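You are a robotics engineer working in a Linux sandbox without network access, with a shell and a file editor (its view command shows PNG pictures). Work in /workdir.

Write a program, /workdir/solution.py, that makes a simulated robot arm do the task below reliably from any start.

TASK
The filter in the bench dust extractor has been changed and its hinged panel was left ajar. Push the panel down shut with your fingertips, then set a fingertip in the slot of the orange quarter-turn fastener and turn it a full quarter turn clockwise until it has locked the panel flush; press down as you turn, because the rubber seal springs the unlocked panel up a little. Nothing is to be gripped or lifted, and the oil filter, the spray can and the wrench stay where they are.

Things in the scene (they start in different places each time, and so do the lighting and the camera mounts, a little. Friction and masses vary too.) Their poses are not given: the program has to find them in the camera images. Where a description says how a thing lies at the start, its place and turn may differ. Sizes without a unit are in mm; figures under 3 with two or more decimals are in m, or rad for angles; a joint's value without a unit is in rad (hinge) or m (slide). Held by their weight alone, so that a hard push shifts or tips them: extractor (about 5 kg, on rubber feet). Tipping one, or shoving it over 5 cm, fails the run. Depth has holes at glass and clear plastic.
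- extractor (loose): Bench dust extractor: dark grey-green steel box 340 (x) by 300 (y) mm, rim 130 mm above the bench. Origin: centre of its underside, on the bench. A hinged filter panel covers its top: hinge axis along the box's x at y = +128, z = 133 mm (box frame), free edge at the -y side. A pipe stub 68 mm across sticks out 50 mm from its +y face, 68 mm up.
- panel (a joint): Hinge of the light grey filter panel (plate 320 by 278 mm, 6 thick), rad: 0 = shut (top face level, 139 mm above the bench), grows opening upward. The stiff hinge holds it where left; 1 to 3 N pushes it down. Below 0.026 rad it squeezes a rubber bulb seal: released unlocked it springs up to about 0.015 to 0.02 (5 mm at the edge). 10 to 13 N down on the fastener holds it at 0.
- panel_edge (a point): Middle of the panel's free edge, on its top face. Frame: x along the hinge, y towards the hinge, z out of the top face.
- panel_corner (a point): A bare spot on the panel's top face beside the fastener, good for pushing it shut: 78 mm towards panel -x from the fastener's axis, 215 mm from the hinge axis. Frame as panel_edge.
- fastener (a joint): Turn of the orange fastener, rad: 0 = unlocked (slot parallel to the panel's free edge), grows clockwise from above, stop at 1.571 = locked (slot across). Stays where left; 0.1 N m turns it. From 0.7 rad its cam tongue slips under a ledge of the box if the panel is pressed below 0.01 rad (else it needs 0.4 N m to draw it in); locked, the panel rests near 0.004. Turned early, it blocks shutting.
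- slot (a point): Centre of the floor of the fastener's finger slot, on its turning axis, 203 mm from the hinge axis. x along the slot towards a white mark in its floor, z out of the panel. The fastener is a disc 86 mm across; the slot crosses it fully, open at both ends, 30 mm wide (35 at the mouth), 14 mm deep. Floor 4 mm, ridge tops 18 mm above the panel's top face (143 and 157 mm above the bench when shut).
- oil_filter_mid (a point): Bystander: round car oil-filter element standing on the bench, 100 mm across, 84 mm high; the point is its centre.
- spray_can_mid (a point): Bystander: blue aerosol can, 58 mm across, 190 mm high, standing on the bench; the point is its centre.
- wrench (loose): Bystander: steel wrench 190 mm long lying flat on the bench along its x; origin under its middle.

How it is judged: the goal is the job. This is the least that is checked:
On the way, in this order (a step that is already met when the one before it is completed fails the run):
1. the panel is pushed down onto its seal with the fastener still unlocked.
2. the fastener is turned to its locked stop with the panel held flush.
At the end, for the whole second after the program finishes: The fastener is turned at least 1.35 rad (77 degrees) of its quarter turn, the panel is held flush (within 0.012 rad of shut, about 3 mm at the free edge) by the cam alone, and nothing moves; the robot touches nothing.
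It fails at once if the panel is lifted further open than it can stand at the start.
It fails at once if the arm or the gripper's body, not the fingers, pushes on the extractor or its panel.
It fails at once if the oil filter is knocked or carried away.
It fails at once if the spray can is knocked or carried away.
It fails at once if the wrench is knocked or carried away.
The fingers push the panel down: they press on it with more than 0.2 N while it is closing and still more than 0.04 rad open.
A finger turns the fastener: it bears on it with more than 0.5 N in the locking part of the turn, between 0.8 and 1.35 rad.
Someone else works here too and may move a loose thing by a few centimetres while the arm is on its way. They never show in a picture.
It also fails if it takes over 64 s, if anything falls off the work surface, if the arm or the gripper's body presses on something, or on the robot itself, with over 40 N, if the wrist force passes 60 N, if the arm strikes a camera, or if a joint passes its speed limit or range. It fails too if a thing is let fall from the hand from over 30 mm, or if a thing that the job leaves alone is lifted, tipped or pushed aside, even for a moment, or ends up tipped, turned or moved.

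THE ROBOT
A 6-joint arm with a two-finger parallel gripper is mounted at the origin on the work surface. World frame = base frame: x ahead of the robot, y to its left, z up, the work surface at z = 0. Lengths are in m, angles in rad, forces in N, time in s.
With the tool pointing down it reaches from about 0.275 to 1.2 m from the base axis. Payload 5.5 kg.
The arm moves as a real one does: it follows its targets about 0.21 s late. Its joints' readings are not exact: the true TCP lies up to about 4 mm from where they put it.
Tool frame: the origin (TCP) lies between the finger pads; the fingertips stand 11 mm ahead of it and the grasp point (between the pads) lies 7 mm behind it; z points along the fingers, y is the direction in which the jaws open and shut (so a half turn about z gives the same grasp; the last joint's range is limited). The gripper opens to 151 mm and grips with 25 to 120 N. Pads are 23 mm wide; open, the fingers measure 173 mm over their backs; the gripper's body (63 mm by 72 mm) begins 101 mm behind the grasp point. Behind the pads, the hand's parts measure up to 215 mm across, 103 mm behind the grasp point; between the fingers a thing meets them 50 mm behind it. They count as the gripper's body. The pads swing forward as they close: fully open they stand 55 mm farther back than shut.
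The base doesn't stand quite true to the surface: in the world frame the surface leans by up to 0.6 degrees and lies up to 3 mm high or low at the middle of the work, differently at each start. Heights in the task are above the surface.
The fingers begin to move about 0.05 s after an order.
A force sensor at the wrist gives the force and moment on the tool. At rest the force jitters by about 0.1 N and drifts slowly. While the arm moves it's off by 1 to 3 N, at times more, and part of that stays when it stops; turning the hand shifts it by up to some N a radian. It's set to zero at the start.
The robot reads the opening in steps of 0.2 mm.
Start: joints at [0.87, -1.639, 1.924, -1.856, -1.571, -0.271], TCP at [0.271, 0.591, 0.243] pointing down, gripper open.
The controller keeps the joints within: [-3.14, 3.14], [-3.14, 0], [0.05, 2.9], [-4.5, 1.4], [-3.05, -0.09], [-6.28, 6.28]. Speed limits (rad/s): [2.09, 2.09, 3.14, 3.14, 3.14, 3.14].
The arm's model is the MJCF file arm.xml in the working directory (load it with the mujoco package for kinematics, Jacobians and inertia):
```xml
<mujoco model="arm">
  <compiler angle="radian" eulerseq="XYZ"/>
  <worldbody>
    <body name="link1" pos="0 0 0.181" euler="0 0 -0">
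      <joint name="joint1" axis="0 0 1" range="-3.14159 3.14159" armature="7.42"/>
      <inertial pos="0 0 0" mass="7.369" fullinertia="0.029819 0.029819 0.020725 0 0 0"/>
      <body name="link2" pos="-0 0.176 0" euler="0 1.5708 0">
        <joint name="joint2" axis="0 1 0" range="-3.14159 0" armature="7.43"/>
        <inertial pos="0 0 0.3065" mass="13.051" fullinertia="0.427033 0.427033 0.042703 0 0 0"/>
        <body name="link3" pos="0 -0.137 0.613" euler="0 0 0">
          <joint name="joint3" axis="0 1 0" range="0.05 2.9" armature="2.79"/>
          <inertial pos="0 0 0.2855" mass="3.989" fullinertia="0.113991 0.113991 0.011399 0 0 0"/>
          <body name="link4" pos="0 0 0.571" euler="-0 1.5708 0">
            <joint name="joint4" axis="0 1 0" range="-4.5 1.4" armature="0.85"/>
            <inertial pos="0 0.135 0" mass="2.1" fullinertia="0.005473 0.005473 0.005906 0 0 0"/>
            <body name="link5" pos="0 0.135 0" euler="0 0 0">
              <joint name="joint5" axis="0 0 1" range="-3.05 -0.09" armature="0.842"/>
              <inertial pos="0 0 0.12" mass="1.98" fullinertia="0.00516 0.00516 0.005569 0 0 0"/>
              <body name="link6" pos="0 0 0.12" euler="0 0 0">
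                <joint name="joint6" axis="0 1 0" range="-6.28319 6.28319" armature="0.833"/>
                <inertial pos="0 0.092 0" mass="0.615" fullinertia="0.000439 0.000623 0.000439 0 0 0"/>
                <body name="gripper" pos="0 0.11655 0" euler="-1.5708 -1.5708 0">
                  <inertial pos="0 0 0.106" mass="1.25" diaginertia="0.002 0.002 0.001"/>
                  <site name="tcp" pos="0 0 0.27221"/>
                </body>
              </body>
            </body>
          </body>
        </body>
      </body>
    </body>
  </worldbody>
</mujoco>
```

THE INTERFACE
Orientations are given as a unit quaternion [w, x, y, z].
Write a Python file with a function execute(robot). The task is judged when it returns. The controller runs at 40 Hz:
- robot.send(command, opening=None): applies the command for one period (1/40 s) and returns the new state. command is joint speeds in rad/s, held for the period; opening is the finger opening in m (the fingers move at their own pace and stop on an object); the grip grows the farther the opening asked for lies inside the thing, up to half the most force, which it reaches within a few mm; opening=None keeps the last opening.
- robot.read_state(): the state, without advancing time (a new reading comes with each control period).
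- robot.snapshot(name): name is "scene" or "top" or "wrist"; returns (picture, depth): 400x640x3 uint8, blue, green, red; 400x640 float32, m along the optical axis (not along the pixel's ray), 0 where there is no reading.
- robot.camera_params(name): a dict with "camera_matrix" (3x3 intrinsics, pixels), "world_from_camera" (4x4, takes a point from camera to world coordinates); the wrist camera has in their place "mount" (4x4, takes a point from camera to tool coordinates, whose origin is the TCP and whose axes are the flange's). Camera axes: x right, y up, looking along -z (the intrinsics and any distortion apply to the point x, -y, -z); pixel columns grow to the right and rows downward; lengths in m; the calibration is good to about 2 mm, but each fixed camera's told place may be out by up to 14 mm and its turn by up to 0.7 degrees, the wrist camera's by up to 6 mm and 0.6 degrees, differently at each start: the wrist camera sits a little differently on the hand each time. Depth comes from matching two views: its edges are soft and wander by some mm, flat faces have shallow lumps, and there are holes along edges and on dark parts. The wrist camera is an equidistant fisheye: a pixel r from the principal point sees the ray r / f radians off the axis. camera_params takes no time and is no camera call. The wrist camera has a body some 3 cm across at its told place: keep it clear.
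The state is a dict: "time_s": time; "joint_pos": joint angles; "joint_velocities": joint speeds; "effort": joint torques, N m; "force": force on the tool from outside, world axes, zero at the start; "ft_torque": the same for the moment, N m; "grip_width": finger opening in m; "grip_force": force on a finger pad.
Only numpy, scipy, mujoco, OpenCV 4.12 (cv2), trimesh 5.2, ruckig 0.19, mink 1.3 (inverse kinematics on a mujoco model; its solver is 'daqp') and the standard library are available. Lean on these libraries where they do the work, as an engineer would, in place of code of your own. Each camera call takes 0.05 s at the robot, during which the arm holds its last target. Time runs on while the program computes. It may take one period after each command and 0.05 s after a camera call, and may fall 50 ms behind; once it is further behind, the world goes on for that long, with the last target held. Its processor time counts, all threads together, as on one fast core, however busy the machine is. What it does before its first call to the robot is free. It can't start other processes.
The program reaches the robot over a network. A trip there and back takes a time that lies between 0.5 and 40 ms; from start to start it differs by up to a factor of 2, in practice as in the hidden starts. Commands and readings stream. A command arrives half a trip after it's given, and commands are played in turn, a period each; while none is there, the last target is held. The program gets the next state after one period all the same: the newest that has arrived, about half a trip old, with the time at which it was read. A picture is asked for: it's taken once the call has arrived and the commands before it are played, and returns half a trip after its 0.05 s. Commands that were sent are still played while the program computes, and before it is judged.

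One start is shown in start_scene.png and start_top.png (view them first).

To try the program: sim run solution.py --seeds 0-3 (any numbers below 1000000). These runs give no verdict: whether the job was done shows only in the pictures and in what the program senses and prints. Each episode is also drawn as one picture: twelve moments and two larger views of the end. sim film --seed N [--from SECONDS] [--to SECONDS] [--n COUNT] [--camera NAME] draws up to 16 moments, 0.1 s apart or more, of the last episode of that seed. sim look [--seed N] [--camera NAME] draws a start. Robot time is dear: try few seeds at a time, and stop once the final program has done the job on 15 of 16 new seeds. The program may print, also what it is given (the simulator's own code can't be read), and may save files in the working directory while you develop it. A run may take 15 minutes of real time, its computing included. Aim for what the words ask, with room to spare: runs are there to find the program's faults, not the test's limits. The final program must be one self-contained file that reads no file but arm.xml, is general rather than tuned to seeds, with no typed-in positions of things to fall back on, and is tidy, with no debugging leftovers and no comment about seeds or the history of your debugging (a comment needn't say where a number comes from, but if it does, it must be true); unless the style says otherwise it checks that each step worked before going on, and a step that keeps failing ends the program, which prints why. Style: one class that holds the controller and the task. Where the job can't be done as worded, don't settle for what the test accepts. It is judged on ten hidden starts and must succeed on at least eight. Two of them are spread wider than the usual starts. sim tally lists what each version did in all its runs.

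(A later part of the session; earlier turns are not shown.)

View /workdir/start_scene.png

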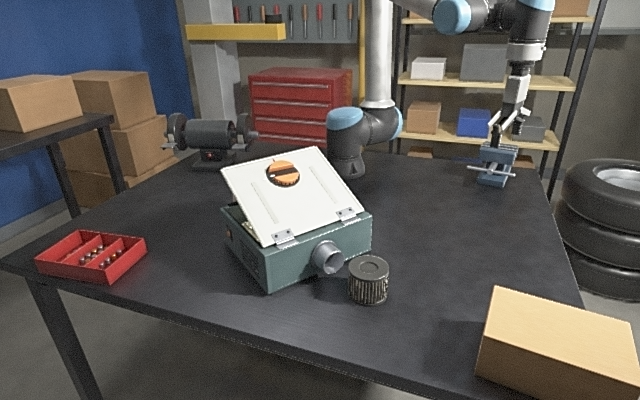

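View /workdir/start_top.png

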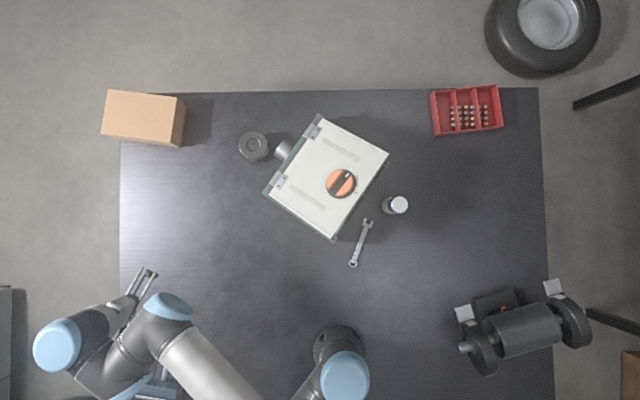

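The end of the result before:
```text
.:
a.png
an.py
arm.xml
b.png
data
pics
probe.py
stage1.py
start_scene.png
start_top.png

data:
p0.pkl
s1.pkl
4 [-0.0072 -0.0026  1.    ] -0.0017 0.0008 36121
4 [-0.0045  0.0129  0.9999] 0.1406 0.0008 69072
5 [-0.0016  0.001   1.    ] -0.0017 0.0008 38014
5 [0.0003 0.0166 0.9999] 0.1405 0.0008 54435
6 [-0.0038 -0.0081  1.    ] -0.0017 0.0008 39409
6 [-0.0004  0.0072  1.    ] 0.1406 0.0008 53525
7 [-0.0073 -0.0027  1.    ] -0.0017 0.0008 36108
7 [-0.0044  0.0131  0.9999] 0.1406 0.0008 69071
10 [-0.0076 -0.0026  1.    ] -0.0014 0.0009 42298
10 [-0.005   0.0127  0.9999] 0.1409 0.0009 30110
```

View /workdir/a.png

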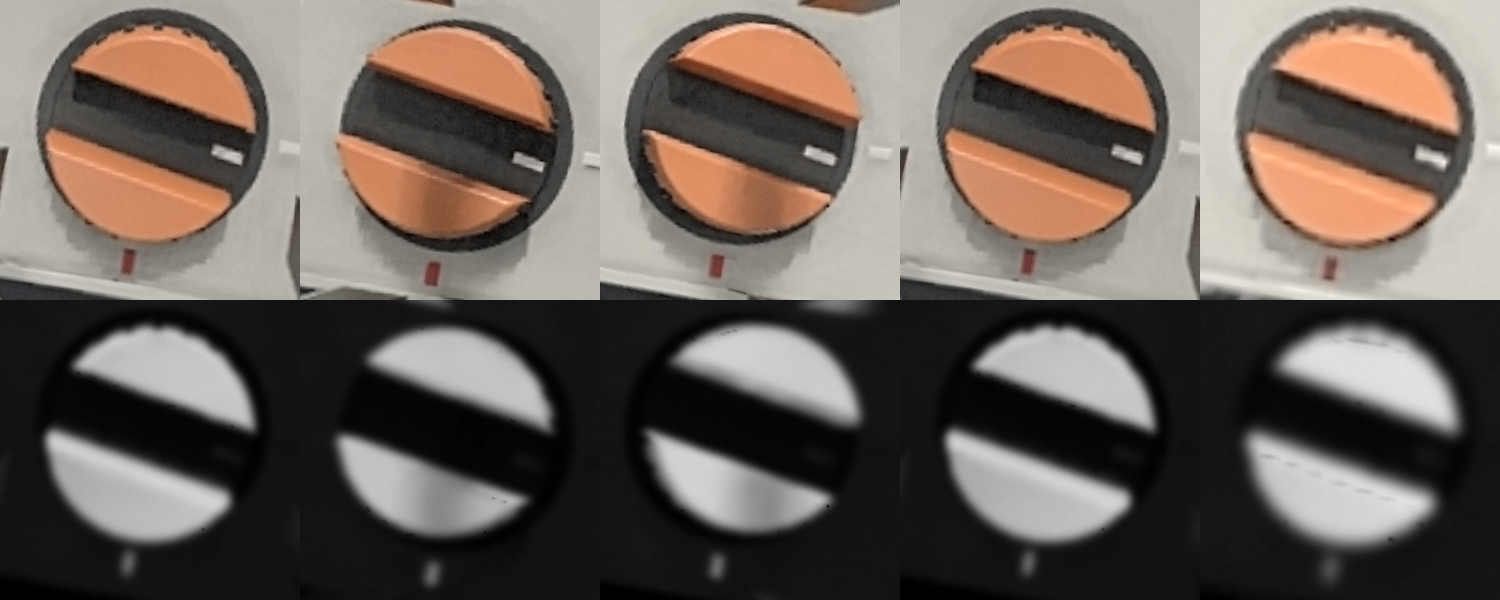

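```bash
cd /workdir; cat > solution.py <<'E'
"""Shut the dust extractor's filter panel and lock its quarter-turn fastener.

The hand points straight down throughout, so its pose is (x, y, z, yaw), yaw being the
heading of the direction in which the jaws open. The shut fingertips push the panel down
along its arc. Then, spread along the slot like a screwdriver's blade, they press the
panel flush and turn the fastener to its stop.
"""
from types import SimpleNamespace

import cv2
import mink
import mujoco
import numpy as np
from ruckig import InputParameter, Ruckig, Trajectory

UP = np.array([0.0, 0.0, 1.0])
QUARTER = np.pi / 2

# Robot (m, s)
DT = 1 / 40
SETTLE_TIME = 0.6
TIP_AHEAD = 0.011           # shut fingertips ahead of the TCP
TIP_HALF_WIDTH = 0.0115
WIDE_OPENING = 0.14         # leaves the wrist camera a clear view
BLADE_OPENING = 0.05        # puts a fingertip near each end of the slot
BLADE_SETBACK = 0.004       # the pads swing back this far at that opening

# Extractor (m, rad)
PANEL_AREA = 0.320 * 0.278
FACE_ABOVE_HINGE = 0.006
FASTENER_FROM_HINGE = 0.203
FASTENER_RADIUS = 0.043
SLOT_FLOOR = 0.004
RIDGE_TOP = 0.018
SPOT_FROM_HINGE = 0.215
SPOT_BESIDE_FASTENER = 0.078
ON_SEAL_ANGLE = 0.03
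FLUSH_ANGLE = 0.010
LOCKED_TURN = 1.47

# Contact (N, N m)
TOUCH_FORCE = 4.0
SHUT_FORCE = 8.5
FLUSH_FORCE = 13.5
HOLD_FORCE = 16.0
FORCE_LIMIT = 38.0
STOP_TORQUE = 0.5
JAM_TORQUE = 1.2

# Effort (s)
ATTEMPTS = 3
LOCK_TIME = 20.0            # to be left before an attempt at locking is begun
DEADLINE = 60.0


class PanelLocker:
    """Arm controller, vision and task sequence."""

    def __init__(self, robot):
        model = mujoco.MjModel.from_xml_path("arm.xml")
        self.commanded = mink.Configuration(model)
        self.measured = mink.Configuration(model)
        self.tcp_task = mink.FrameTask("tcp", "site", position_cost=1.0, orientation_cost=1.0)
        self.rng = np.random.default_rng(0)
        self.robot = robot
        self.state = robot.read_state()
        self.commanded.update(self.state["joint_pos"])
        tool = self.tool_frame()
        self.pose = np.r_[tool[:3, 3], np.arctan2(tool[1, 1], tool[0, 1])]
        self.panel_yaw = self.pose[3]       # headings are unwrapped around this one
        self.opening = WIDE_OPENING
        self.readings = []
        self.zero = np.zeros(6)

    # ------------------------------------------------------------------ control

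    def tool_frame(self):
        self.measured.update(self.state["joint_pos"])
        return self.measured.get_transform_frame_to_world("tcp", "site").as_matrix()

    def step(self, pose):
        """Command the hand to a nearby pose for one period."""
        cos, sin = np.cos(pose[3]), np.sin(pose[3])
        rotation = mink.SO3.from_matrix(np.array([[-sin, cos, 0], [cos, sin, 0], [0, 0, -1]]))
        self.tcp_task.set_target(mink.SE3.from_rotation_and_translation(rotation, pose[:3]))
        speeds = mink.solve_ik(self.commanded, [self.tcp_task], DT, "daqp", damping=1e-6)
        self.commanded.integrate_inplace(speeds, DT)
        self.pose = pose
        self.state = self.robot.send(speeds, self.opening)
        self.readings.append(np.r_[self.state["force"], self.state["ft_torque"]])

    def wait(self, seconds):
        for _ in range(round(seconds / DT)):
            self.step(self.pose)

    def move(self, position, yaw, speed=0.35, until=None):
        """Move smoothly to a pose; True if `until()` cut the move short."""
        request = InputParameter(4)
        request.current_position = self.pose
        request.target_position = np.r_[position, yaw]
        request.max_velocity = [speed] * 3 + [1.8]
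        request.max_acceleration = [0.8] * 3 + [5.0]
        request.max_jerk = [4.0] * 3 + [25.0]
        path = Trajectory(4)
        Ruckig(4).calculate(request, path)
        for time in np.arange(DT, path.duration + DT, DT):
            self.step(np.array(path.at_time(min(time, path.duration))[0]))
            if until and until():
                return True
        return False

    def rise(self, height, speed=0.35):
        self.move(self.pose[:3] + height * UP, self.pose[3], speed)

    def set_fingers(self, opening):
        self.opening = opening
        for _ in range(round(2.0 / DT)):
            if abs(self.state["grip_width"] - opening) < 0.002:
                return
            self.step(self.pose)
        raise RuntimeError("the fingers did not reach their opening")

    def tare(self):
        self.zero = np.mean(self.readings[-8:], axis=0)

    def load(self):
        """Force on the tool, and the torque with which it bears clockwise."""
        wrench = np.mean(self.readings[-3:], axis=0) - self.zero
        return wrench[:3], wrench[5]

    def pressure(self):
        return self.load()[0][2]

    def touching(self):
        return self.pressure() > TOUCH_FORCE

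    def comply(self, press, turn_rate=0.0, sink_rate=None):
        """One period in contact: yield sideways, and hold `press` unless told to sink."""
        force, _ = self.load()
        if np.linalg.norm(force) > FORCE_LIMIT:
            raise RuntimeError("the force on the fingers grew too large")
        if self.state["time_s"] > DEADLINE:
            raise RuntimeError("time ran out")
        sideways = 1.5e-4 * force[:2]
        vertical = 0.8e-4 * (force[2] - press) if sink_rate is None else -sink_rate
        self.step(self.pose + DT * np.r_[sideways, vertical, -turn_rate])

    def squeeze(self, press):
        """Creep down into the seal until the fingers press with the given force."""
        lowest = self.pose[2] - 0.010
        while self.pressure() < press:
            if self.pose[2] < lowest:
                raise RuntimeError("the seal was not felt under the fingers")
            self.comply(press, sink_rate=0.001)

    # ------------------------------------------------------------------- vision

    def look(self, camera):
        """Take a picture and work out the world point behind each pixel."""
        fisheye = camera == "wrist"
        if fisheye:
            self.wait(SETTLE_TIME)
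        picture, depth = self.robot.snapshot(camera)
        params = self.robot.camera_params(camera)
        matrix = params["camera_matrix"]
        frame = self.tool_frame() @ params["mount"] if fisheye else params["world_from_camera"]
        rows, columns = np.indices(depth.shape)
        x, y = (columns - matrix[0, 2]) / matrix[0, 0], (rows - matrix[1, 2]) / matrix[1, 1]
        if fisheye:
            off_axis = np.hypot(x, y) + 1e-9
            x, y = np.tan(off_axis) / off_axis * np.array([x, y])
        points = np.dstack([x * depth, -y * depth, -depth]) @ frame[:3, :3].T + frame[:3, 3]
        orange = picture[..., 2].astype(np.float32) - picture[..., 0]
        beyond_hand = depth > 0.2
        return SimpleNamespace(orange=orange, points=points, valid=beyond_hand,
                               matrix=matrix, frame=frame, fisheye=fisheye)

    @staticmethod
    def sample(view, image, points):
        """Read an image of the view at a grid of world points."""
        local = (points - view.frame[:3, 3]) @ view.frame[:3, :3] * [1, -1, -1]
        scale = 1 / local[..., 2]
        if view.fisheye:
            radius = np.hypot(local[..., 0], local[..., 1]) + 1e-9
            scale = np.arctan2(radius, local[..., 2]) / radius
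        pixels = local[..., :2] * scale[..., None] * np.diag(view.matrix)[:2] + view.matrix[:2, 2]
        return cv2.remap(np.float32(image), np.float32(pixels), None, cv2.INTER_LINEAR)

    @staticmethod
    def plane_grid(centre, normal, half_size, cell):
        """Square grid of points in a plane, and its column and row directions."""
        first = np.cross([0.0, 1.0, 0.0], normal)
        first /= np.linalg.norm(first)
        axes = np.array([first, np.cross(normal, first)])
        ticks = np.arange(-half_size, half_size, cell)
        return centre + np.dstack(np.meshgrid(ticks, ticks)) @ axes, axes

    def fit_plane(self, points):
        """Centre and upward normal of the plane that holds most of the points."""
        if len(points) < 300:
            raise RuntimeError("too few depth readings")
        points = points[::len(points) // 4000 + 1]
        a, b, c = points[self.rng.integers(len(points), size=(3, 80))]
        normals = np.cross(b - a, c - a) + 1e-12
        normals /= np.linalg.norm(normals, axis=1, keepdims=True)
        near = np.abs(points @ normals.T - np.sum(a * normals, axis=1)) < 0.004
        inliers = near[:, near.sum(axis=0).argmax()]
        for _ in range(4):
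            centre = points[inliers].mean(axis=0)
            normal = np.linalg.eigh(np.cov(points[inliers].T))[1][:, 0]
            inliers = np.abs((points - centre) @ normal) < 0.003
        return centre, normal * np.sign(normal[2])

    @staticmethod
    def blobs(mask, count):
        """Masks of the largest connected regions, largest first."""
        _, labels, stats, _ = cv2.connectedComponentsWithStats(np.uint8(mask), connectivity=4)
        return [labels == 1 + i for i in np.argsort(-stats[1:, cv2.CC_STAT_AREA])[:count]]

    @staticmethod
    def hull(mask):
        outline = cv2.convexHull(cv2.findNonZero(np.uint8(mask)))
        return cv2.fillConvexPoly(np.zeros(mask.shape, np.uint8), outline, 1) > 0

    @staticmethod
    def side_normals(mask):
        """Directions of the four sides of a rectangle that may be partly hidden."""
        contours, _ = cv2.findContours(np.uint8(mask), cv2.RETR_EXTERNAL, cv2.CHAIN_APPROX_NONE)
        outline = cv2.blur(np.float32(max(contours, key=len)[:, 0]), (1, 9))
        angles = np.linspace(0, np.pi, 720, endpoint=False)
        offsets = np.sort(np.c_[np.cos(angles), np.sin(angles)] @ outline.T, axis=1)
        pairs_in_line = np.array([np.searchsorted(row, row + 1.5).sum() for row in offsets])
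        sides = angles[pairs_in_line.reshape(2, -1).sum(axis=0).argmax()] + QUARTER * np.arange(4)
        return np.c_[np.cos(sides), np.sin(sides)]

    def find_panel(self, view):
        """The panel: normal, hinge heading, opening angle, and the point under the fastener."""
        height = view.points[..., 2]
        in_reach = view.valid & (np.linalg.norm(view.points[..., :2], axis=2) < 1.2)
        _, bench_normal = self.fit_plane(view.points[in_reach & (np.abs(height) < 0.04)])
        cell = 0.002
        for region in self.blobs(in_reach & (height > 0.11) & (height < 0.42), 5):
            centre, normal = self.fit_plane(view.points[region])
            if normal[2] < 0.3:
                continue
            grid, axes = self.plane_grid(centre, normal, 0.3, cell)
            flat = region & (np.abs((view.points - centre) @ normal) < 0.005)
            faces = self.blobs(cv2.blur(self.sample(view, flat, grid), (5, 5)) > 0.5, 1)
            if not faces or not 0.5 < faces[0].sum() * cell ** 2 / PANEL_AREA < 1.2:
                continue
            face = self.hull(faces[0])
            orange = self.sample(view, view.orange, grid + RIDGE_TOP * normal)
            orange = (orange - np.median(orange[face])) * face
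            size = round(2 * FASTENER_RADIUS / cell)
            disc = cv2.getStructuringElement(cv2.MORPH_ELLIPSE, (size, size))
            _, contrast, _, spot = cv2.minMaxLoc(cv2.filter2D(orange, -1, disc / disc.sum()))
            if contrast < 8:
                continue
            # The free edge is the side nearest to the fastener.
            sides = self.side_normals(faces[0])
            extents = ((np.argwhere(face)[:, ::-1] - spot) @ sides.T).max(axis=0)
            outward = sides[extents.argmin()] @ axes
            along = np.cross(normal, outward)
            self.panel_yaw = np.unwrap([self.panel_yaw, np.arctan2(along[1], along[0])])[1]
            return SimpleNamespace(normal=normal, yaw=self.panel_yaw, fastener=grid[spot[::-1]],
                                   angle=np.arcsin(outward @ bench_normal))
        raise RuntimeError("the panel was not found in the picture")

    def find_slot(self, view, panel):
        """The fastener's centre on the panel's face, and how far it is turned."""
        cell = 0.0005
        grid, _ = self.plane_grid(panel.fastener, panel.normal, 0.06, cell)
        orange = self.sample(view, view.orange, grid + RIDGE_TOP * panel.normal)
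        grey, full = np.percentile(orange, [40, 92])
        halves = self.blobs(orange > grey + 0.35 * (full - grey), 2)
        if len(halves) < 2 or halves[1].sum() < 0.5 * halves[0].sum():
            raise RuntimeError("the fastener's two ridges were not seen")
        disc = self.hull(halves[0] | halves[1])
        if abs(cell * np.sqrt(disc.sum() / np.pi) - FASTENER_RADIUS) > 0.005:
            raise RuntimeError("the fastener was not seen whole")
        slot = disc & ~self.hull(halves[0]) & ~self.hull(halves[1])
        along = np.linalg.eigh(np.cov(grid[slot].T))[1][:, 2]
        turn = panel.yaw - np.arctan2(along[1], along[0])
        return grid[disc].mean(axis=0), (turn + np.pi / 4) % np.pi - np.pi / 4

    # --------------------------------------------------------------------- task

    def survey(self):
        """Find the panel roughly with a fixed camera."""
        try:
            return self.find_panel(self.look("top"))
        except RuntimeError:
            return self.find_panel(self.look("scene"))

    def overlook(self, panel):
        """Hover where the wrist camera sees the whole panel, and take a picture."""
        towards_hinge = np.array([-np.sin(panel.yaw), np.cos(panel.yaw), 0])
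        place = panel.fastener + 0.04 * towards_hinge + 0.18 * UP
        if self.pose[2] < place[2]:
            self.rise(place[2] - self.pose[2])
        self.opening = WIDE_OPENING
        self.move(place, panel.yaw)
        return self.look("wrist")

    @staticmethod
    def push_place(panel, angle):
        """Where the TCP is when the shut fingertips hold the panel at this angle."""
        along = np.array([np.cos(panel.yaw), np.sin(panel.yaw), 0])
        outward = np.cross(along, UP)

        def on_face(distance, tilt):
            cos, sin = np.cos(tilt), np.sin(tilt)
            return (distance * (cos * outward + sin * UP)
                    + FACE_ABOVE_HINGE * (cos * UP - sin * outward))

        hinge = panel.fastener - on_face(FASTENER_FROM_HINGE, panel.angle)
        spot = hinge + on_face(SPOT_FROM_HINGE, angle) - SPOT_BESIDE_FASTENER * along
        # On a sloping panel it is the fingertips' outer edge that bears.
        edge = on_face(TIP_HALF_WIDTH, angle) - on_face(0, angle) - TIP_HALF_WIDTH * outward
        return spot + edge + TIP_AHEAD * UP

    def approach_panel(self, panel):
        """Bring the fingertips in front of the panel, following it if it gets moved."""
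        self.opening = 0.0
        for _ in range(ATTEMPTS):
            self.move(self.push_place(panel, panel.angle + 0.25), panel.yaw)
            before, panel = panel, self.find_panel(self.look("wrist"))
            if np.linalg.norm(self.push_place(panel, 0) - self.push_place(before, 0)) < 0.012:
                self.set_fingers(0.0)
                return panel
        raise RuntimeError("the extractor keeps moving")

    def shut_panel(self, panel):
        """Push the panel onto its seal; returns it and the TCP's height there."""
        panel = self.approach_panel(self.find_panel(self.overlook(panel)))
        self.tare()
        angle, rate = panel.angle + 0.1, 0.0
        self.move(self.push_place(panel, angle), panel.yaw)
        while not (angle < 0.09 and self.touching()):
            if np.linalg.norm(self.load()[0]) > FLUSH_FORCE:
                raise RuntimeError("the panel is blocked")
            if angle < -0.06:
                raise RuntimeError("the fingers missed the panel")
            rate = min(rate + 0.8 * DT, np.clip(2.5 * (angle - 0.05), 0.03, 0.3))
            angle -= rate * DT
            self.step(np.r_[self.push_place(panel, angle), panel.yaw])
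        self.squeeze(SHUT_FORCE)
        self.wait(0.4)
        shut_height = self.pose[2]
        self.rise(0.04)
        panel = self.find_panel(self.look("wrist"))
        if panel.angle > ON_SEAL_ANGLE:
            raise RuntimeError(f"the panel still stands {panel.angle:.3f} rad open")
        print(f"Panel on its seal at {panel.angle:.3f} rad.")
        return panel, shut_height

    def align_with_slot(self, panel, height):
        """Centre the hand over the fastener, jaws along the slot; returns its turn."""
        def sight(centre, yaw):
            self.move(np.r_[centre[:2], height], yaw)
            view = self.look("wrist")
            seen = self.find_panel(view)
            centre, turn = self.find_slot(view, seen)
            return centre, turn, seen.yaw - turn

        # The camera's mounting error turns with the hand, so it cancels between two views
        # half a turn apart. A third view, corrected for it, shows that nothing has moved.
        self.opening = WIDE_OPENING
        first, _, _ = sight(panel.fastener, panel.yaw + QUARTER)
        second, _, heading = sight(panel.fastener, panel.yaw - QUARTER)
        centre, error = (first + second) / 2, np.cross(UP, second - first) / 2
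        third, turn, _ = sight(centre, heading)
        if np.linalg.norm((third - error - centre)[:2]) > 0.004:
            raise RuntimeError("the views of the fastener disagree")
        return turn

    def enter_slot(self, floor_height):
        """Lower the spread fingertips to the slot's floor and press the panel flush."""
        self.set_fingers(BLADE_OPENING)
        self.wait(0.2)
        self.tare()
        x, y, _, yaw = self.pose
        for above, speed in ((0.022, 0.06), (0.007, 0.012), (-0.006, 0.006)):
            if self.move([x, y, floor_height + above], yaw, speed, until=self.touching):
                break
        self.squeeze(SHUT_FORCE)
        if abs(self.pose[2] - floor_height) > 0.005:
            raise RuntimeError("the fingertips did not reach the slot's floor")
        self.squeeze(FLUSH_FORCE)
        for _ in range(round(0.5 / DT)):
            self.comply(HOLD_FORCE)

    def turn_to_stop(self, turn):
        """Turn clockwise under pressure until the stop is felt, then let the torque off."""
        stop_yaw = self.pose[3] - (QUARTER - turn)
        rate = 0.0
        while True:
            left = self.pose[3] - stop_yaw
            if self.load()[1] > (STOP_TORQUE if left < 0.08 else JAM_TORQUE) or left < -0.2:
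                break
            rate = min(rate + 1.5 * DT, np.clip(2 * (left - 0.03), 0.1, 0.6))
            self.comply(HOLD_FORCE, turn_rate=rate)
        for _ in range(round(1.0 / DT)):
            self.comply(SHUT_FORCE, turn_rate=np.clip(0.05 * (0.05 - self.load()[1]), -0.1, 0.0))

    def lock_fastener(self, panel, shut_height):
        """Turn the fastener to its stop and see that it holds the panel flush."""
        if self.state["time_s"] > DEADLINE - LOCK_TIME:
            raise RuntimeError("too little time is left to turn the fastener")
        floor_height = shut_height + SLOT_FLOOR - BLADE_SETBACK
        turn = self.align_with_slot(panel, floor_height + 0.04)
        self.enter_slot(floor_height)
        self.turn_to_stop(turn)
        self.rise(0.018, speed=0.03)
        view = self.overlook(panel)
        panel = self.find_panel(view)
        _, turn = self.find_slot(view, panel)
        outcome = f"fastener at {turn:.2f} rad, panel at {panel.angle:.3f} rad"
        if turn < LOCKED_TURN or panel.angle > FLUSH_ANGLE:
            raise RuntimeError(f"not locked: {outcome}")
        print(f"Locked: {outcome}.")

    def attempt(self, action, *arguments):
        """Run a step, backing away and trying again if it fails."""
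        for _ in range(ATTEMPTS):
            try:
                return action(*arguments)
            except RuntimeError as fault:
                print(f"{action.__name__}: {fault}.")
                self.rise(0.04, speed=0.08)
            if self.state["time_s"] > DEADLINE - LOCK_TIME:
                raise RuntimeError(f"no time is left to try {action.__name__} again")
        raise RuntimeError(f"{action.__name__} failed {ATTEMPTS} times")

    def run(self):
        try:
            panel = self.attempt(self.survey)
            panel, shut_height = self.attempt(self.shut_panel, panel)
            self.attempt(self.lock_fastener, panel, shut_height)
        except RuntimeError as fault:
            print(f"Stopped: {fault}.")
        self.wait(SETTLE_TIME)


def execute(robot):
    PanelLocker(robot).run()
E
cat > off.py <<'E'
import sys,pickle,time,numpy as np,solution as S
np.set_printoptions(precision=4,suppress=True)
class R:
    def read_state(s): return {"joint_pos":np.array([0.87, -1.639, 1.924, -1.856, -1.571, -0.271])}
    def snapshot(s,n): return s.sh[1],s.sh[2]
    def camera_params(s,n): return s.sh[3]
r=R();c=S.PanelLocker(r);c.wait=lambda t:0
for f in sys.argv[1:]:
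  print(f)
  for i,sh in enumerate(pickle.load(open(f,'rb'))[1]):
    r.sh=sh;c.state=sh[5];t=time.process_time()
    try:
        v=c.look(sh[0]);p=c.find_panel(v);print(i,sh[0],p.fastener,round(p.yaw,3),round(p.angle,4),end=' | ')
        ce,tu=c.find_slot(v,p);print(ce,round(tu,3),round(p.yaw-tu,3),round(time.process_time()-t,2))
    except RuntimeError as e: print(i,e)
E
python off.py data/s1.pkl
```

```text
data/s1.pkl
0 top [ 0.5299 -0.01    0.2507] -0.166 0.5464 | [ 0.5304 -0.0101  0.2507] 0.143 -0.309 0.21
1 wrist [ 0.5227 -0.0176  0.2419] -0.173 0.5422 | [ 0.5223 -0.0178  0.242 ] 0.153 -0.326 0.18
2 wrist [ 0.5198 -0.0167  0.2421] -0.177 0.5429 | [ 0.5204 -0.0172  0.2423] 0.146 -0.322 0.2
3 wrist [ 0.5151 -0.0468  0.138 ] -0.179 0.0014 | [ 0.5143 -0.0455  0.138 ] 0.173 -0.351 0.23
4 wrist [ 0.5161 -0.0457  0.1406] -0.166 0.0153 | [ 0.5162 -0.0459  0.1406] 0.178 -0.344 0.28
5 wrist [ 0.5133 -0.0446  0.1405] -0.183 0.0146 | [ 0.5136 -0.0449  0.1405] 0.165 -0.348 0.18
6 wrist [ 0.5172 -0.0438  0.1406] -0.166 0.0149 | [ 0.5174 -0.043   0.1406] 0.176 -0.342 0.25
7 wrist [ 0.5167 -0.0459  0.1406] -0.166 0.0161 | [ 0.5162 -0.0459  0.1406] 0.177 -0.342 0.21
8 wrist [ 0.5167 -0.0455  0.1406] -0.17 0.0159 | [ 0.5187 -0.047   0.1406] 0.147 -0.317 0.18
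9 wrist [ 0.5168 -0.0459  0.1406] -0.17 0.0158 | [ 0.5188 -0.047   0.1406] 0.152 -0.322 0.15
10 wrist [ 0.5183 -0.0457  0.1409] -0.17 0.0152 | [ 0.5175 -0.0464  0.1409] 0.174 -0.344 0.13
11 the panel was not found in the picture
12 scene [ 0.5215 -0.0256  0.1276] -0.179 0.0128 | 12 the fastener's two ridges were not seen
```

```bash
cd /workdir; cat > tail.txt <<'E'

import pickle, os
class Dev(PanelLocker):
    log=[];shots=[];phase=""
    def step(s,p):
        super().step(p); s.log.append((s.state,p,s.phase,s.zero))
    def __init__(s,robot):
        class W:
            def __getattr__(w,k): return getattr(robot,k)
            def snapshot(w,n):
                r=robot.snapshot(n); s.shots.append((n,r[0],r[1],robot.camera_params(n),s.tool_frame(),s.state)); return r
        super().__init__(W())
def _wrap(n):
    f=getattr(PanelLocker,n)
    def g(s,*a):
        old=s.phase;s.phase=n;r=f(s,*a);s.phase=old
        t=round(s.state["time_s"],1)
        if n=="find_panel": print(t,"panel",r.fastener.round(4),round(r.yaw,3),round(r.angle,4))
        if n=="find_slot": print(t,"  slot",r[0].round(4),round(r[1],3))
        if n=="enter_slot": print(t,"in slot dz",round(s.pose[2]-a[0],4),s.load())
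        return r
    setattr(Dev,n,g)
for n in("find_panel","find_slot","enter_slot","turn_to_stop","squeeze","rise"):_wrap(n)
def execute(robot):
    c=Dev(robot)
    try:c.run()
    finally:
        f=f"data/s{len(os.listdir('data'))}_{os.getpid()}.pkl";print(f);pickle.dump((c.log,c.shots),open(f,"wb"))
E
cat > show.py <<'E'
import sys,pickle,numpy as np
np.set_printoptions(precision=1,suppress=True,linewidth=200)
L=pickle.load(open(sys.argv[1],'rb'))[0]
i=[k for k,l in enumerate(L) if l[2]=='turn_to_stop']
for s,p,ph,z in L[i[0]-int(sys.argv[2]):i[-1]+30:5]: print(round(s['time_s'],2),ph[:5],p[:3]*1000,round(p[3],3),round(s['joint_pos'][5],3),s['force']-z[:3],round(s['ft_torque'][2]-z[5],2),round(s['grip_width'],4))
E
cat solution.py tail.txt > dev.py; sim run dev.py --seeds 2; python show.py $(ls -t data/* | head -1) 140
```

```text
seed 2: stopped at 34.43 s: the program stopped with an error, or used up its computing time (34.43 s, 0.38 s of it while the program computed)
  peaks (forces smoothed over 0.04 s; joint_speed as a share of its limit): {'wrist_N': 19.83, 'joint_speed': 0.57}
  printed:
    Traceback (most recent call last):
      File "/workdir/dev.py", line 472, in execute
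        try:c.run()
            ~~~~~^^
      File "/workdir/dev.py", line 439, in run
        self.attempt(self.lock_fastener, panel, shut_height)
        ~~~~~~~~~~~~^^^^^^^^^^^^^^^^^^^^^^^^^^^^^^^^^^^^^^^^
      File "/workdir/dev.py", line 427, in attempt
        return action(*arguments)
      File "/workdir/dev.py", line 414, in lock_fastener
        self.rise(0.018, speed=0.03)
        ~~~~~~~~~^^^^^^^^^^^^^^^^^^^
    TypeError: _wrap.<locals>.g() got an unexpected keyword argument 'speed'
    0.0 panel [ 0.5299 -0.01    0.2507] -0.166 0.5464
    4.2 panel [ 0.5225 -0.0172  0.2418] -0.177 0.5424
    5.9 panel [ 0.5207 -0.0179  0.2428] -0.173 0.5434
    14.3 panel [ 0.5155 -0.0468  0.1414] -0.183 0.0157
    Panel on its seal at 0.016 rad.
    16.5 panel [ 0.5183 -0.0426  0.1407] -0.179 0.0163
    16.5   slot [ 0.5173 -0.0429  0.1407] 0.16
    19.6 panel [ 0.5132 -0.0442  0.1407] -0.17 0.0159
    19.6   slot [ 0.5134 -0.0447  0.1407] 0.176
    21.6 panel [ 0.5164 -0.0458  0.1408] -0.17 0.0161
    21.6   slot [ 0.5159 -0.0459  0.1408] 0.174
    29.2 in slot dz -0.0024 (array([-1.8182045 ,  0.68119691, 16.11690748]), np.float64(-0.027162262420543672))
    data/s2_3672.pkl
seed 2 drawn, picture: /workdir/pics/film_3_2.png
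1 run
25.7 squee [515.3 -43.8 150. ] -0.346 -1.652 [-3.8  1.   7.3] -0.01 0.05
25.82 squee [515.2 -43.8 149.9] -0.346 -1.652 [-3.8  0.9  7.8] -0.01 0.05
25.95 squee [515.2 -43.7 149.8] -0.346 -1.652 [-3.4  1.   8. ] -0.01 0.05
26.07 squee [515.1 -43.7 149.6] -0.346 -1.652 [-3.2  0.5  8.5] -0.01 0.05
26.2 squee [515.1 -43.7 149.5] -0.346 -1.652 [-3.   0.4  8.7] -0.02 0.05
26.32 squee [515.  -43.7 149.4] -0.346 -1.652 [-3.   0.6  9. ] -0.01 0.05
26.45 squee [514.9 -43.7 149.3] -0.346 -1.653 [-2.7 -0.   9. ] -0.02 0.05
26.57 squee [514.9 -43.7 149.1] -0.346 -1.653 [-2.2  0.1  9.2] -0.03 0.05
26.7 squee [514.8 -43.7 149. ] -0.346 -1.653 [-2.5  0.1  9.1] -0.03 0.05
26.82 squee [514.8 -43.7 148.9] -0.346 -1.653 [-2.3  0.   9.8] -0.01 0.05
26.95 squee [514.8 -43.7 148.8] -0.346 -1.653 [-2.2  0.1  9.9] -0.02 0.05
27.07 squee [514.7 -43.7 148.6] -0.346 -1.653 [-2.   0.1 10.1] -0.01 0.05
27.2 squee [514.7 -43.7 148.5] -0.346 -1.653 [-2.2  0.1 10.2] -0.02 0.05
27.32 squee [514.7 -43.7 148.4] -0.346 -1.653 [-2.   0.1 10.7] -0.02 0.05
27.45 squee [514.6 -43.7 148.3] -0.346 -1.653 [-1.7  0.4 10.8] -0.03 0.05
27.57 squee [514.6 -43.7 148.1] -0.346 -1.653 [-1.6 -0.  11.2] -0.02 0.05
27.7 squee [514.6 -43.7 148. ] -0.346 -1.653 [-1.7  0.1 11.5] -0.02 0.05
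27.82 squee [514.5 -43.7 147.9] -0.346 -1.653 [-1.5  0.5 11.7] -0.03 0.05
27.95 squee [514.5 -43.7 147.8] -0.346 -1.653 [-1.7  0.5 12.1] -0.02 0.05
28.07 squee [514.5 -43.7 147.6] -0.346 -1.653 [-1.3  0.6 12.2] -0.02 0.05
28.2 squee [514.4 -43.6 147.5] -0.346 -1.653 [-1.3  0.4 12.5] -0.02 0.05
28.32 squee [514.4 -43.6 147.4] -0.346 -1.653 [-1.4  0.3 12.7] -0.04 0.05
28.45 squee [514.4 -43.6 147.3] -0.346 -1.653 [-1.4  0.7 13. ] -0.02 0.05
28.57 squee [514.4 -43.6 147.1] -0.346 -1.653 [-1.3  0.3 13.4] -0.02 0.05
28.7 enter [514.4 -43.6 147. ] -0.346 -1.653 [-1.7  0.2 14.6] -0.03 0.05
28.82 enter [514.3 -43.6 147. ] -0.346 -1.653 [-2.2  0.7 15.7] -0.01 0.05
28.95 enter [514.3 -43.6 147. ] -0.346 -1.653 [-2.3  0.7 16.5] -0.01 0.05
29.07 enter [514.2 -43.6 147. ] -0.346 -1.653 [-2.1  0.7 16.4] -0.03 0.05
29.2 turn_ [514.2 -43.6 147. ] -0.347 -1.653 [-1.7  0.6 16.1] -0.02 0.05
29.32 turn_ [514.2 -43.6 147. ] -0.366 -1.652 [-1.2  0.5 15.2] 0.07 0.05
29.45 turn_ [514.1 -43.5 147. ] -0.408 -1.642 [-0.8  0.5 15.5] 0.09 0.05
29.57 turn_ [514.1 -43.5 147. ] -0.474 -1.613 [-0.7  0.3 14.9] 0.09 0.05
29.7 turn_ [514.1 -43.5 147. ] -0.549 -1.563 [-0.4  0.7 14.7] 0.09 0.05
29.82 turn_ [514.1 -43.5 147. ] -0.624 -1.498 [-0.5  0.3 13.9] 0.09 0.05
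29.95 turn_ [514.1 -43.5 147. ] -0.699 -1.426 [-0.8 -0.5 14.8] 0.09 0.05
30.07 turn_ [514.1 -43.5 146.9] -0.774 -1.352 [ 0.1 -0.6 14. ] 0.09 0.05
30.2 turn_ [514.1 -43.5 146.9] -0.849 -1.277 [-0.3  0.2 14.6] 0.1 0.05
30.32 turn_ [514.1 -43.5 146.9] -0.924 -1.202 [ 0.3 -0.2 15.1] 0.1 0.05
30.45 turn_ [514.1 -43.5 146.9] -0.999 -1.127 [-0.1 -0.6 14.6] 0.09 0.05
30.57 turn_ [514.1 -43.5 146.9] -1.074 -1.052 [ 0.1 -0.8 14.8] 0.09 0.05
30.7 turn_ [514.1 -43.5 146.9] -1.149 -0.977 [-1.  -0.4 15. ] 0.08 0.05
30.82 turn_ [514.1 -43.6 146.9] -1.224 -0.902 [-0.5 -0.7 15.5] 0.09 0.05
30.95 turn_ [514.  -43.6 146.9] -1.299 -0.827 [-0.6 -0.8 15.2] 0.09 0.05
31.07 turn_ [514.  -43.6 146.9] -1.374 -0.752 [-0.1 -0.4 14.7] 0.1 0.05
31.2 turn_ [514.  -43.6 146.9] -1.447 -0.677 [ 0.2 -0.8 15.1] 0.08 0.05
31.32 turn_ [514.  -43.6 146.8] -1.508 -0.604 [ 0.2 -1.1 15.4] 0.08 0.05
31.45 turn_ [514.  -43.6 146.8] -1.554 -0.537 [-0.1 -0.4 15.4] 0.08 0.05
31.57 turn_ [514.  -43.6 146.8] -1.59 -0.482 [-0.7 -1.1 15.1] 0.08 0.05
31.7 turn_ [514.  -43.6 146.8] -1.618 -0.438 [-0.6 -0.3 16. ] 0.08 0.05
31.82 turn_ [514.  -43.6 146.8] -1.639 -0.404 [-0.2 -0.3 15.6] 0.08 0.05
31.95 turn_ [514.  -43.7 146.8] -1.656 -0.378 [-0.9 -0.3 15.4] 0.07 0.05
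32.08 turn_ [514.  -43.7 146.8] -1.669 -0.357 [-0.4 -0.2 15.4] 0.09 0.05
32.2 turn_ [514.  -43.7 146.8] -1.682 -0.341 [-0.6  0.  15.5] 0.07 0.05
32.33 turn_ [514.  -43.7 146.8] -1.694 -0.327 [-0.1  0.1 15.8] 0.09 0.05
32.45 turn_ [514.  -43.7 146.8] -1.707 -0.314 [-0.6  0.  15.8] 0.07 0.05
32.58 turn_ [513.9 -43.7 146.8] -1.719 -0.302 [-0.6 -0.3 15.8] 0.08 0.05
32.7 turn_ [513.9 -43.7 146.8] -1.732 -0.289 [-0.6 -0.1 15.7] 0.08 0.05
32.83 turn_ [513.9 -43.7 146.8] -1.744 -0.277 [-0.3 -0.1 15.5] 0.08 0.05
32.95 turn_ [513.9 -43.7 146.8] -1.757 -0.264 [-0.3 -0.1 15.7] 0.09 0.05
33.08 turn_ [513.9 -43.7 146.8] -1.769 -0.252 [-0.1 -0.3 15.9] 0.1 0.05
33.2 turn_ [513.9 -43.7 146.8] -1.782 -0.239 [-2.3  0.1 17.3] 0.4 0.05
33.33 turn_ [513.9 -43.7 146.8] -1.794 -0.227 [-3.7  0.6 18.6] 0.49 0.05
33.45 turn_ [513.8 -43.7 146.8] -1.804 -0.214 [-4.3  0.6 19.3] 0.52 0.05
33.58 turn_ [513.7 -43.7 147. ] -1.801 -0.204 [-5.4  1.1 19.2] 0.53 0.05
33.7 turn_ [513.6 -43.6 147.1] -1.798 -0.201 [-3.7  0.7 17.6] 0.45 0.05
33.83 turn_ [513.5 -43.6 147.1] -1.795 -0.201 [-2.1  0.5 15.5] 0.34 0.05
33.95 turn_ [513.5 -43.6 147.2] -1.794 -0.203 [-0.7 -0.5 13.3] 0.23 0.05
34.08 turn_ [513.5 -43.6 147.3] -1.793 -0.205 [ 0.7 -0.5 11.8] 0.17 0.05
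34.2 turn_ [513.5 -43.6 147.3] -1.792 -0.206 [ 1.4 -0.6 10.5] 0.1 0.05
34.33 turn_ [513.5 -43.7 147.3] -1.792 -0.207 [ 1.7 -0.5 10. ] 0.06 0.05
```

```bash
cd /workdir; sed -i 's/def g(s,\*a):/def g(s,*a,**k):/; s/r=f(s,\*a);/r=f(s,*a,**k);/' tail.txt
python - <<'E'
s=open('solution.py').read()
s=s.replace("STOP_TORQUE = 0.5","STOP_TORQUE = 0.35").replace("LOCK_TIME = 20.0","LOCK_TIME = 18.0").replace("DEADLINE = 60.0","DEADLINE = 58.0             # for work in contact; leaves time to back away")
s=s.replace("self.comply(press, sink_rate=0.001)","self.comply(press, sink_rate=np.interp(self.pressure(), [6, 9], [0.0025, 0.0012]))")
open('solution.py','w').write(s)
E
cat solution.py tail.txt > dev.py; sim run dev.py --seeds 3-6
```

```text
seed 3: ran (38.16 s, 0.46 s of it while the program computed)
  peaks (forces smoothed over 0.04 s; joint_speed as a share of its limit): {'wrist_N': 16.84, 'joint_speed': 0.57}
  printed:
    0.0 panel [0.5271 0.033  0.2172] 0.343 0.3735
    4.0 panel [0.5281 0.0403 0.2113] 0.347 0.3717
    5.7 panel [0.528  0.0411 0.2112] 0.351 0.3721
    13.1 panel [0.5317 0.0269 0.1412] 0.345 0.0165
    Panel on its seal at 0.016 rad.
    15.3 panel [0.5327 0.0238 0.1415] 0.345 0.0161
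    15.3   slot [0.5331 0.0247 0.1415] 0.159
    18.3 panel [0.5365 0.0268 0.1415] 0.358 0.0162
    18.3   slot [0.5373 0.0278 0.1415] 0.167
    20.4 panel [0.5332 0.0283 0.1415] 0.349 0.0158
    20.4   slot [0.5339 0.0284 0.1415] 0.162
    27.2 in slot dz -0.0016 (array([-2.57766808,  0.25622459, 15.97088407]), np.float64(0.004291514237495594))
    36.1 panel [0.5336 0.0277 0.1395] 0.349 0.0053
    36.1   slot [0.5335 0.0272 0.1395] 1.572
    Locked: fastener at 1.57 rad, panel at 0.005 rad.
    data/s4_4598.pkl
seed 4: ran (37.93 s, 0.44 s of it while the program computed)
  peaks (forces smoothed over 0.04 s; joint_speed as a share of its limit): {'wrist_N': 16.62, 'joint_speed': 0.57}
  printed:
    0.0 panel [0.5186 0.0382 0.2345] -0.367 0.5453
    4.0 panel [0.5312 0.0349 0.2426] -0.359 0.5431
    5.7 panel [0.5308 0.0367 0.2423] -0.362 0.5441
    12.4 panel [0.518  0.0083 0.1416] -0.366 0.0174
    Panel on its seal at 0.017 rad.
    14.5 panel [0.5148 0.0057 0.1415] -0.362 0.0167
    14.5   slot [0.5155 0.006  0.1415] 0.228
    17.6 panel [0.5215 0.0041 0.1414] -0.362 0.0164
    17.6   slot [0.5208 0.0045 0.1414] 0.236
    19.6 panel [0.5184 0.0079 0.1415] -0.358 0.0166
    19.6   slot [0.5192 0.0076 0.1415] 0.237
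    26.6 in slot dz -0.0032 (array([-2.18737195,  0.65827528, 15.90610039]), np.float64(-0.01139246546186614))
    35.9 panel [0.5192 0.0085 0.1396] -0.362 0.0058
    35.9   slot [0.5188 0.0075 0.1397] 1.572
    Locked: fastener at 1.57 rad, panel at 0.006 rad.
    data/s6_4604.pkl
seed 5: ran (37.33 s, 0.45 s of it while the program computed)
  peaks (forces smoothed over 0.04 s; joint_speed as a share of its limit): {'wrist_N': 19.73, 'joint_speed': 0.57}
  printed:
    0.0 panel [0.612  0.0268 0.2112] -0.057 0.3993
    4.0 panel [0.62   0.0295 0.2117] -0.056 0.3989
    5.7 panel [0.6192 0.0299 0.2123] -0.06 0.3998
    12.2 panel [0.617  0.0139 0.1371] -0.057 0.016
    Panel on its seal at 0.016 rad.
    14.4 panel [0.6113 0.0098 0.1368] -0.065 0.016
    14.4   slot [0.6106 0.0102 0.1368] 0.116
    17.4 panel [0.6226 0.0072 0.1369] -0.057 0.0161
    17.4   slot [0.6223 0.0069 0.1369] 0.125
    19.5 panel [0.619  0.0135 0.1369] -0.07 0.0158
    19.5   slot [0.6187 0.014  0.1369] 0.108
    26.4 in slot dz -0.0029 (array([-2.39193951,  0.5299277 , 15.79039878]), np.float64(0.008973142762331715))
    35.3 panel [0.6188 0.0148 0.1345] -0.061 0.0053
    35.3   slot [0.6183 0.014  0.1345] 1.572
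    Locked: fastener at 1.57 rad, panel at 0.005 rad.
    data/s3_4600.pkl
seed 6: ran (39.37 s, 0.47 s of it while the program computed)
  peaks (forces smoothed over 0.04 s; joint_speed as a share of its limit): {'wrist_N': 16.58, 'joint_speed': 0.57}
  printed:
    0.0 panel [ 0.5603 -0.1291  0.2075] -0.56 0.3146
    4.4 panel [ 0.5651 -0.1272  0.2079] -0.566 0.3116
    6.1 panel [ 0.5647 -0.127   0.208 ] -0.566 0.3125
    13.4 panel [ 0.5591 -0.1358  0.149 ] -0.572 0.0161
    Panel on its seal at 0.016 rad.
    15.6 panel [ 0.5571 -0.1355  0.149 ] -0.571 0.0153
    15.6   slot [ 0.5561 -0.1348  0.149 ] 0.04
    18.6 panel [ 0.5596 -0.1388  0.149 ] -0.572 0.0154
    18.6   slot [ 0.559  -0.1394  0.149 ] 0.044
    20.8 panel [ 0.5589 -0.1364  0.149 ] -0.558 0.0155
    20.8   slot [ 0.5596 -0.1359  0.149 ] 0.06
    27.7 in slot dz -0.0032 (array([-2.18491747,  0.98976474, 16.04513594]), np.float64(0.025824597308200088))
    37.3 panel [ 0.5601 -0.1366  0.1475] -0.567 0.0053
    37.3   slot [ 0.5594 -0.1364  0.1475] 1.567
    Locked: fastener at 1.57 rad, panel at 0.005 rad.
    data/s5_4602.pkl
seed 3 drawn, picture: /workdir/pics/film_7_3.png
seed 4 drawn, picture: /workdir/pics/film_7_4.png
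seed 5 drawn, picture: /workdir/pics/film_7_5.png
seed 6 drawn, picture: /workdir/pics/film_7_6.png
4 run
```

View /workdir/pics/film_7_4.png

```bash
cd /workdir; python - <<'E'
import pickle,glob,numpy as np
np.set_printoptions(precision=1,suppress=True,linewidth=200)
for f in sorted(glob.glob('data/s[3-6]_*')):
    L=pickle.load(open(f,'rb'))[0]
    i=[k for k,l in enumerate(L) if l[2]=='turn_to_stop']
    F=np.array([l[0]['force']-l[3][:3] for l in L]);T=np.array([l[0]['ft_torque'][2]-l[3][5] for l in L])
    j=[k for k,l in enumerate(L) if l[2]=='squeeze'][0]
    print(f,'push fz max',F[260:j-25,2].max().round(1),'turn',F[i[0]:i[-1]-40,2].min().round(1),T[i].max().round(2),'lift',F[i[-1]:i[-1]+40:3,2])
E
```

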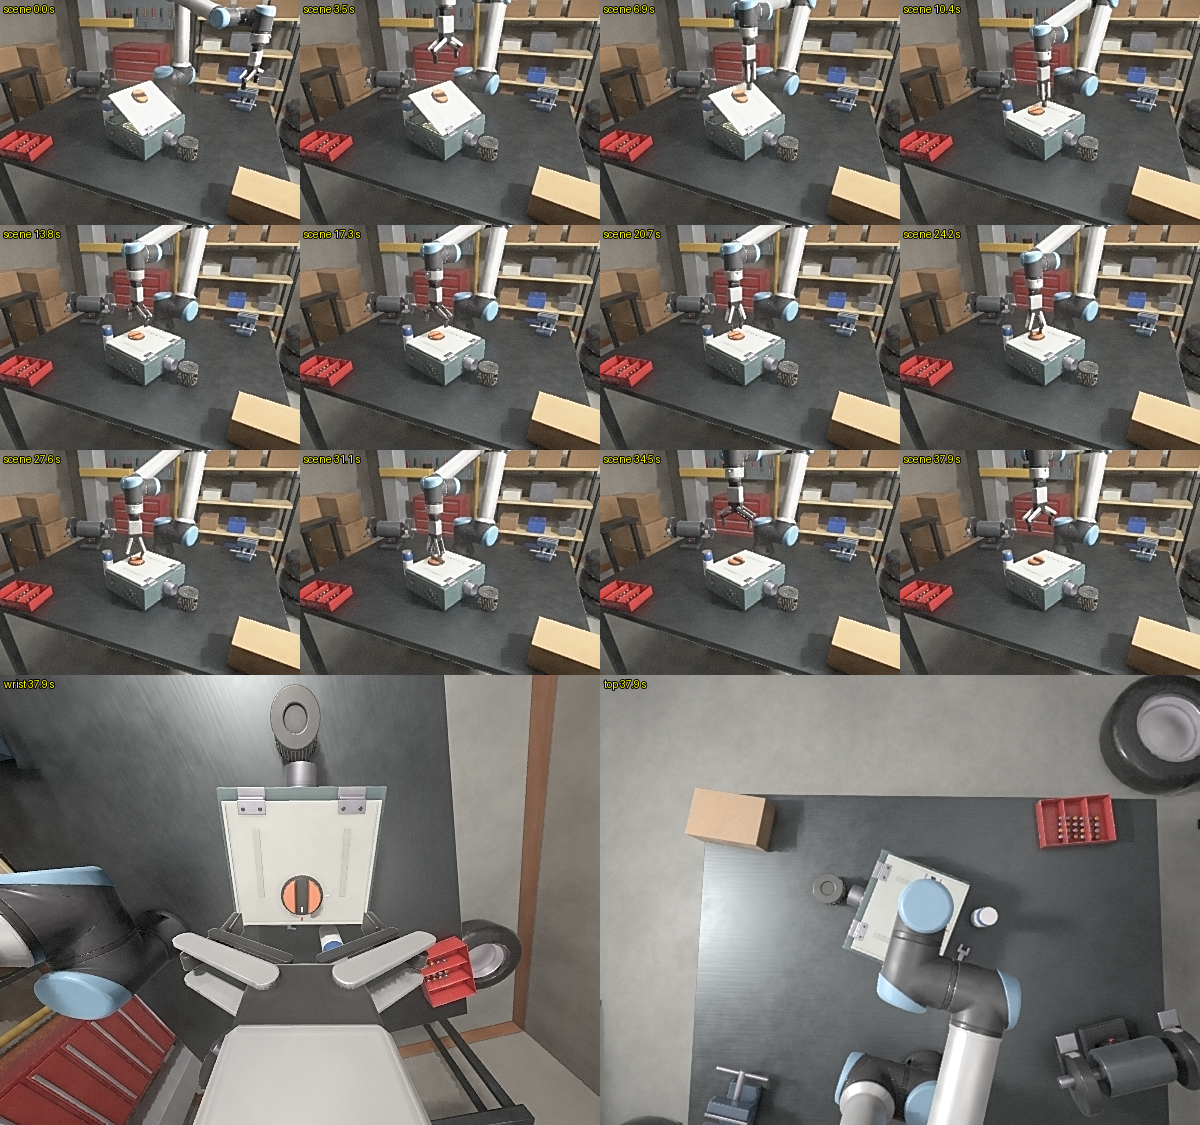

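```text
data/s3_4600.pkl push fz max 1.9 turn 14.1 0.45 lift [10.3 10.2  9.4  6.5  1.9 -0.5 -0.4 -0.4 -0.3 -0.  -0.5 -0.2 -0.1 -0.4]
data/s4_4598.pkl push fz max 1.6 turn 13.8 0.41 lift [11.4 11.4 10.2  5.7  3.8 -0.4  0.2  0.4  0.5  0.   0.2  0.5  0.6 -0.2]
data/s5_4602.pkl push fz max 1.8 turn 10.9 0.59 lift [12.8 12.7 11.3  5.5  4.4 -0.5  0.   0.1  0.5 -0.  -0.3  0.1 -0.3 -0.3]
data/s6_4604.pkl push fz max 2.4 turn 10.3 0.8 lift [12.5 12.2 10.8  5.2  4.2 -0.9 -0.5 -0.7 -0.3 -0.   0.4  0.6 -0.1 -0.4]
```

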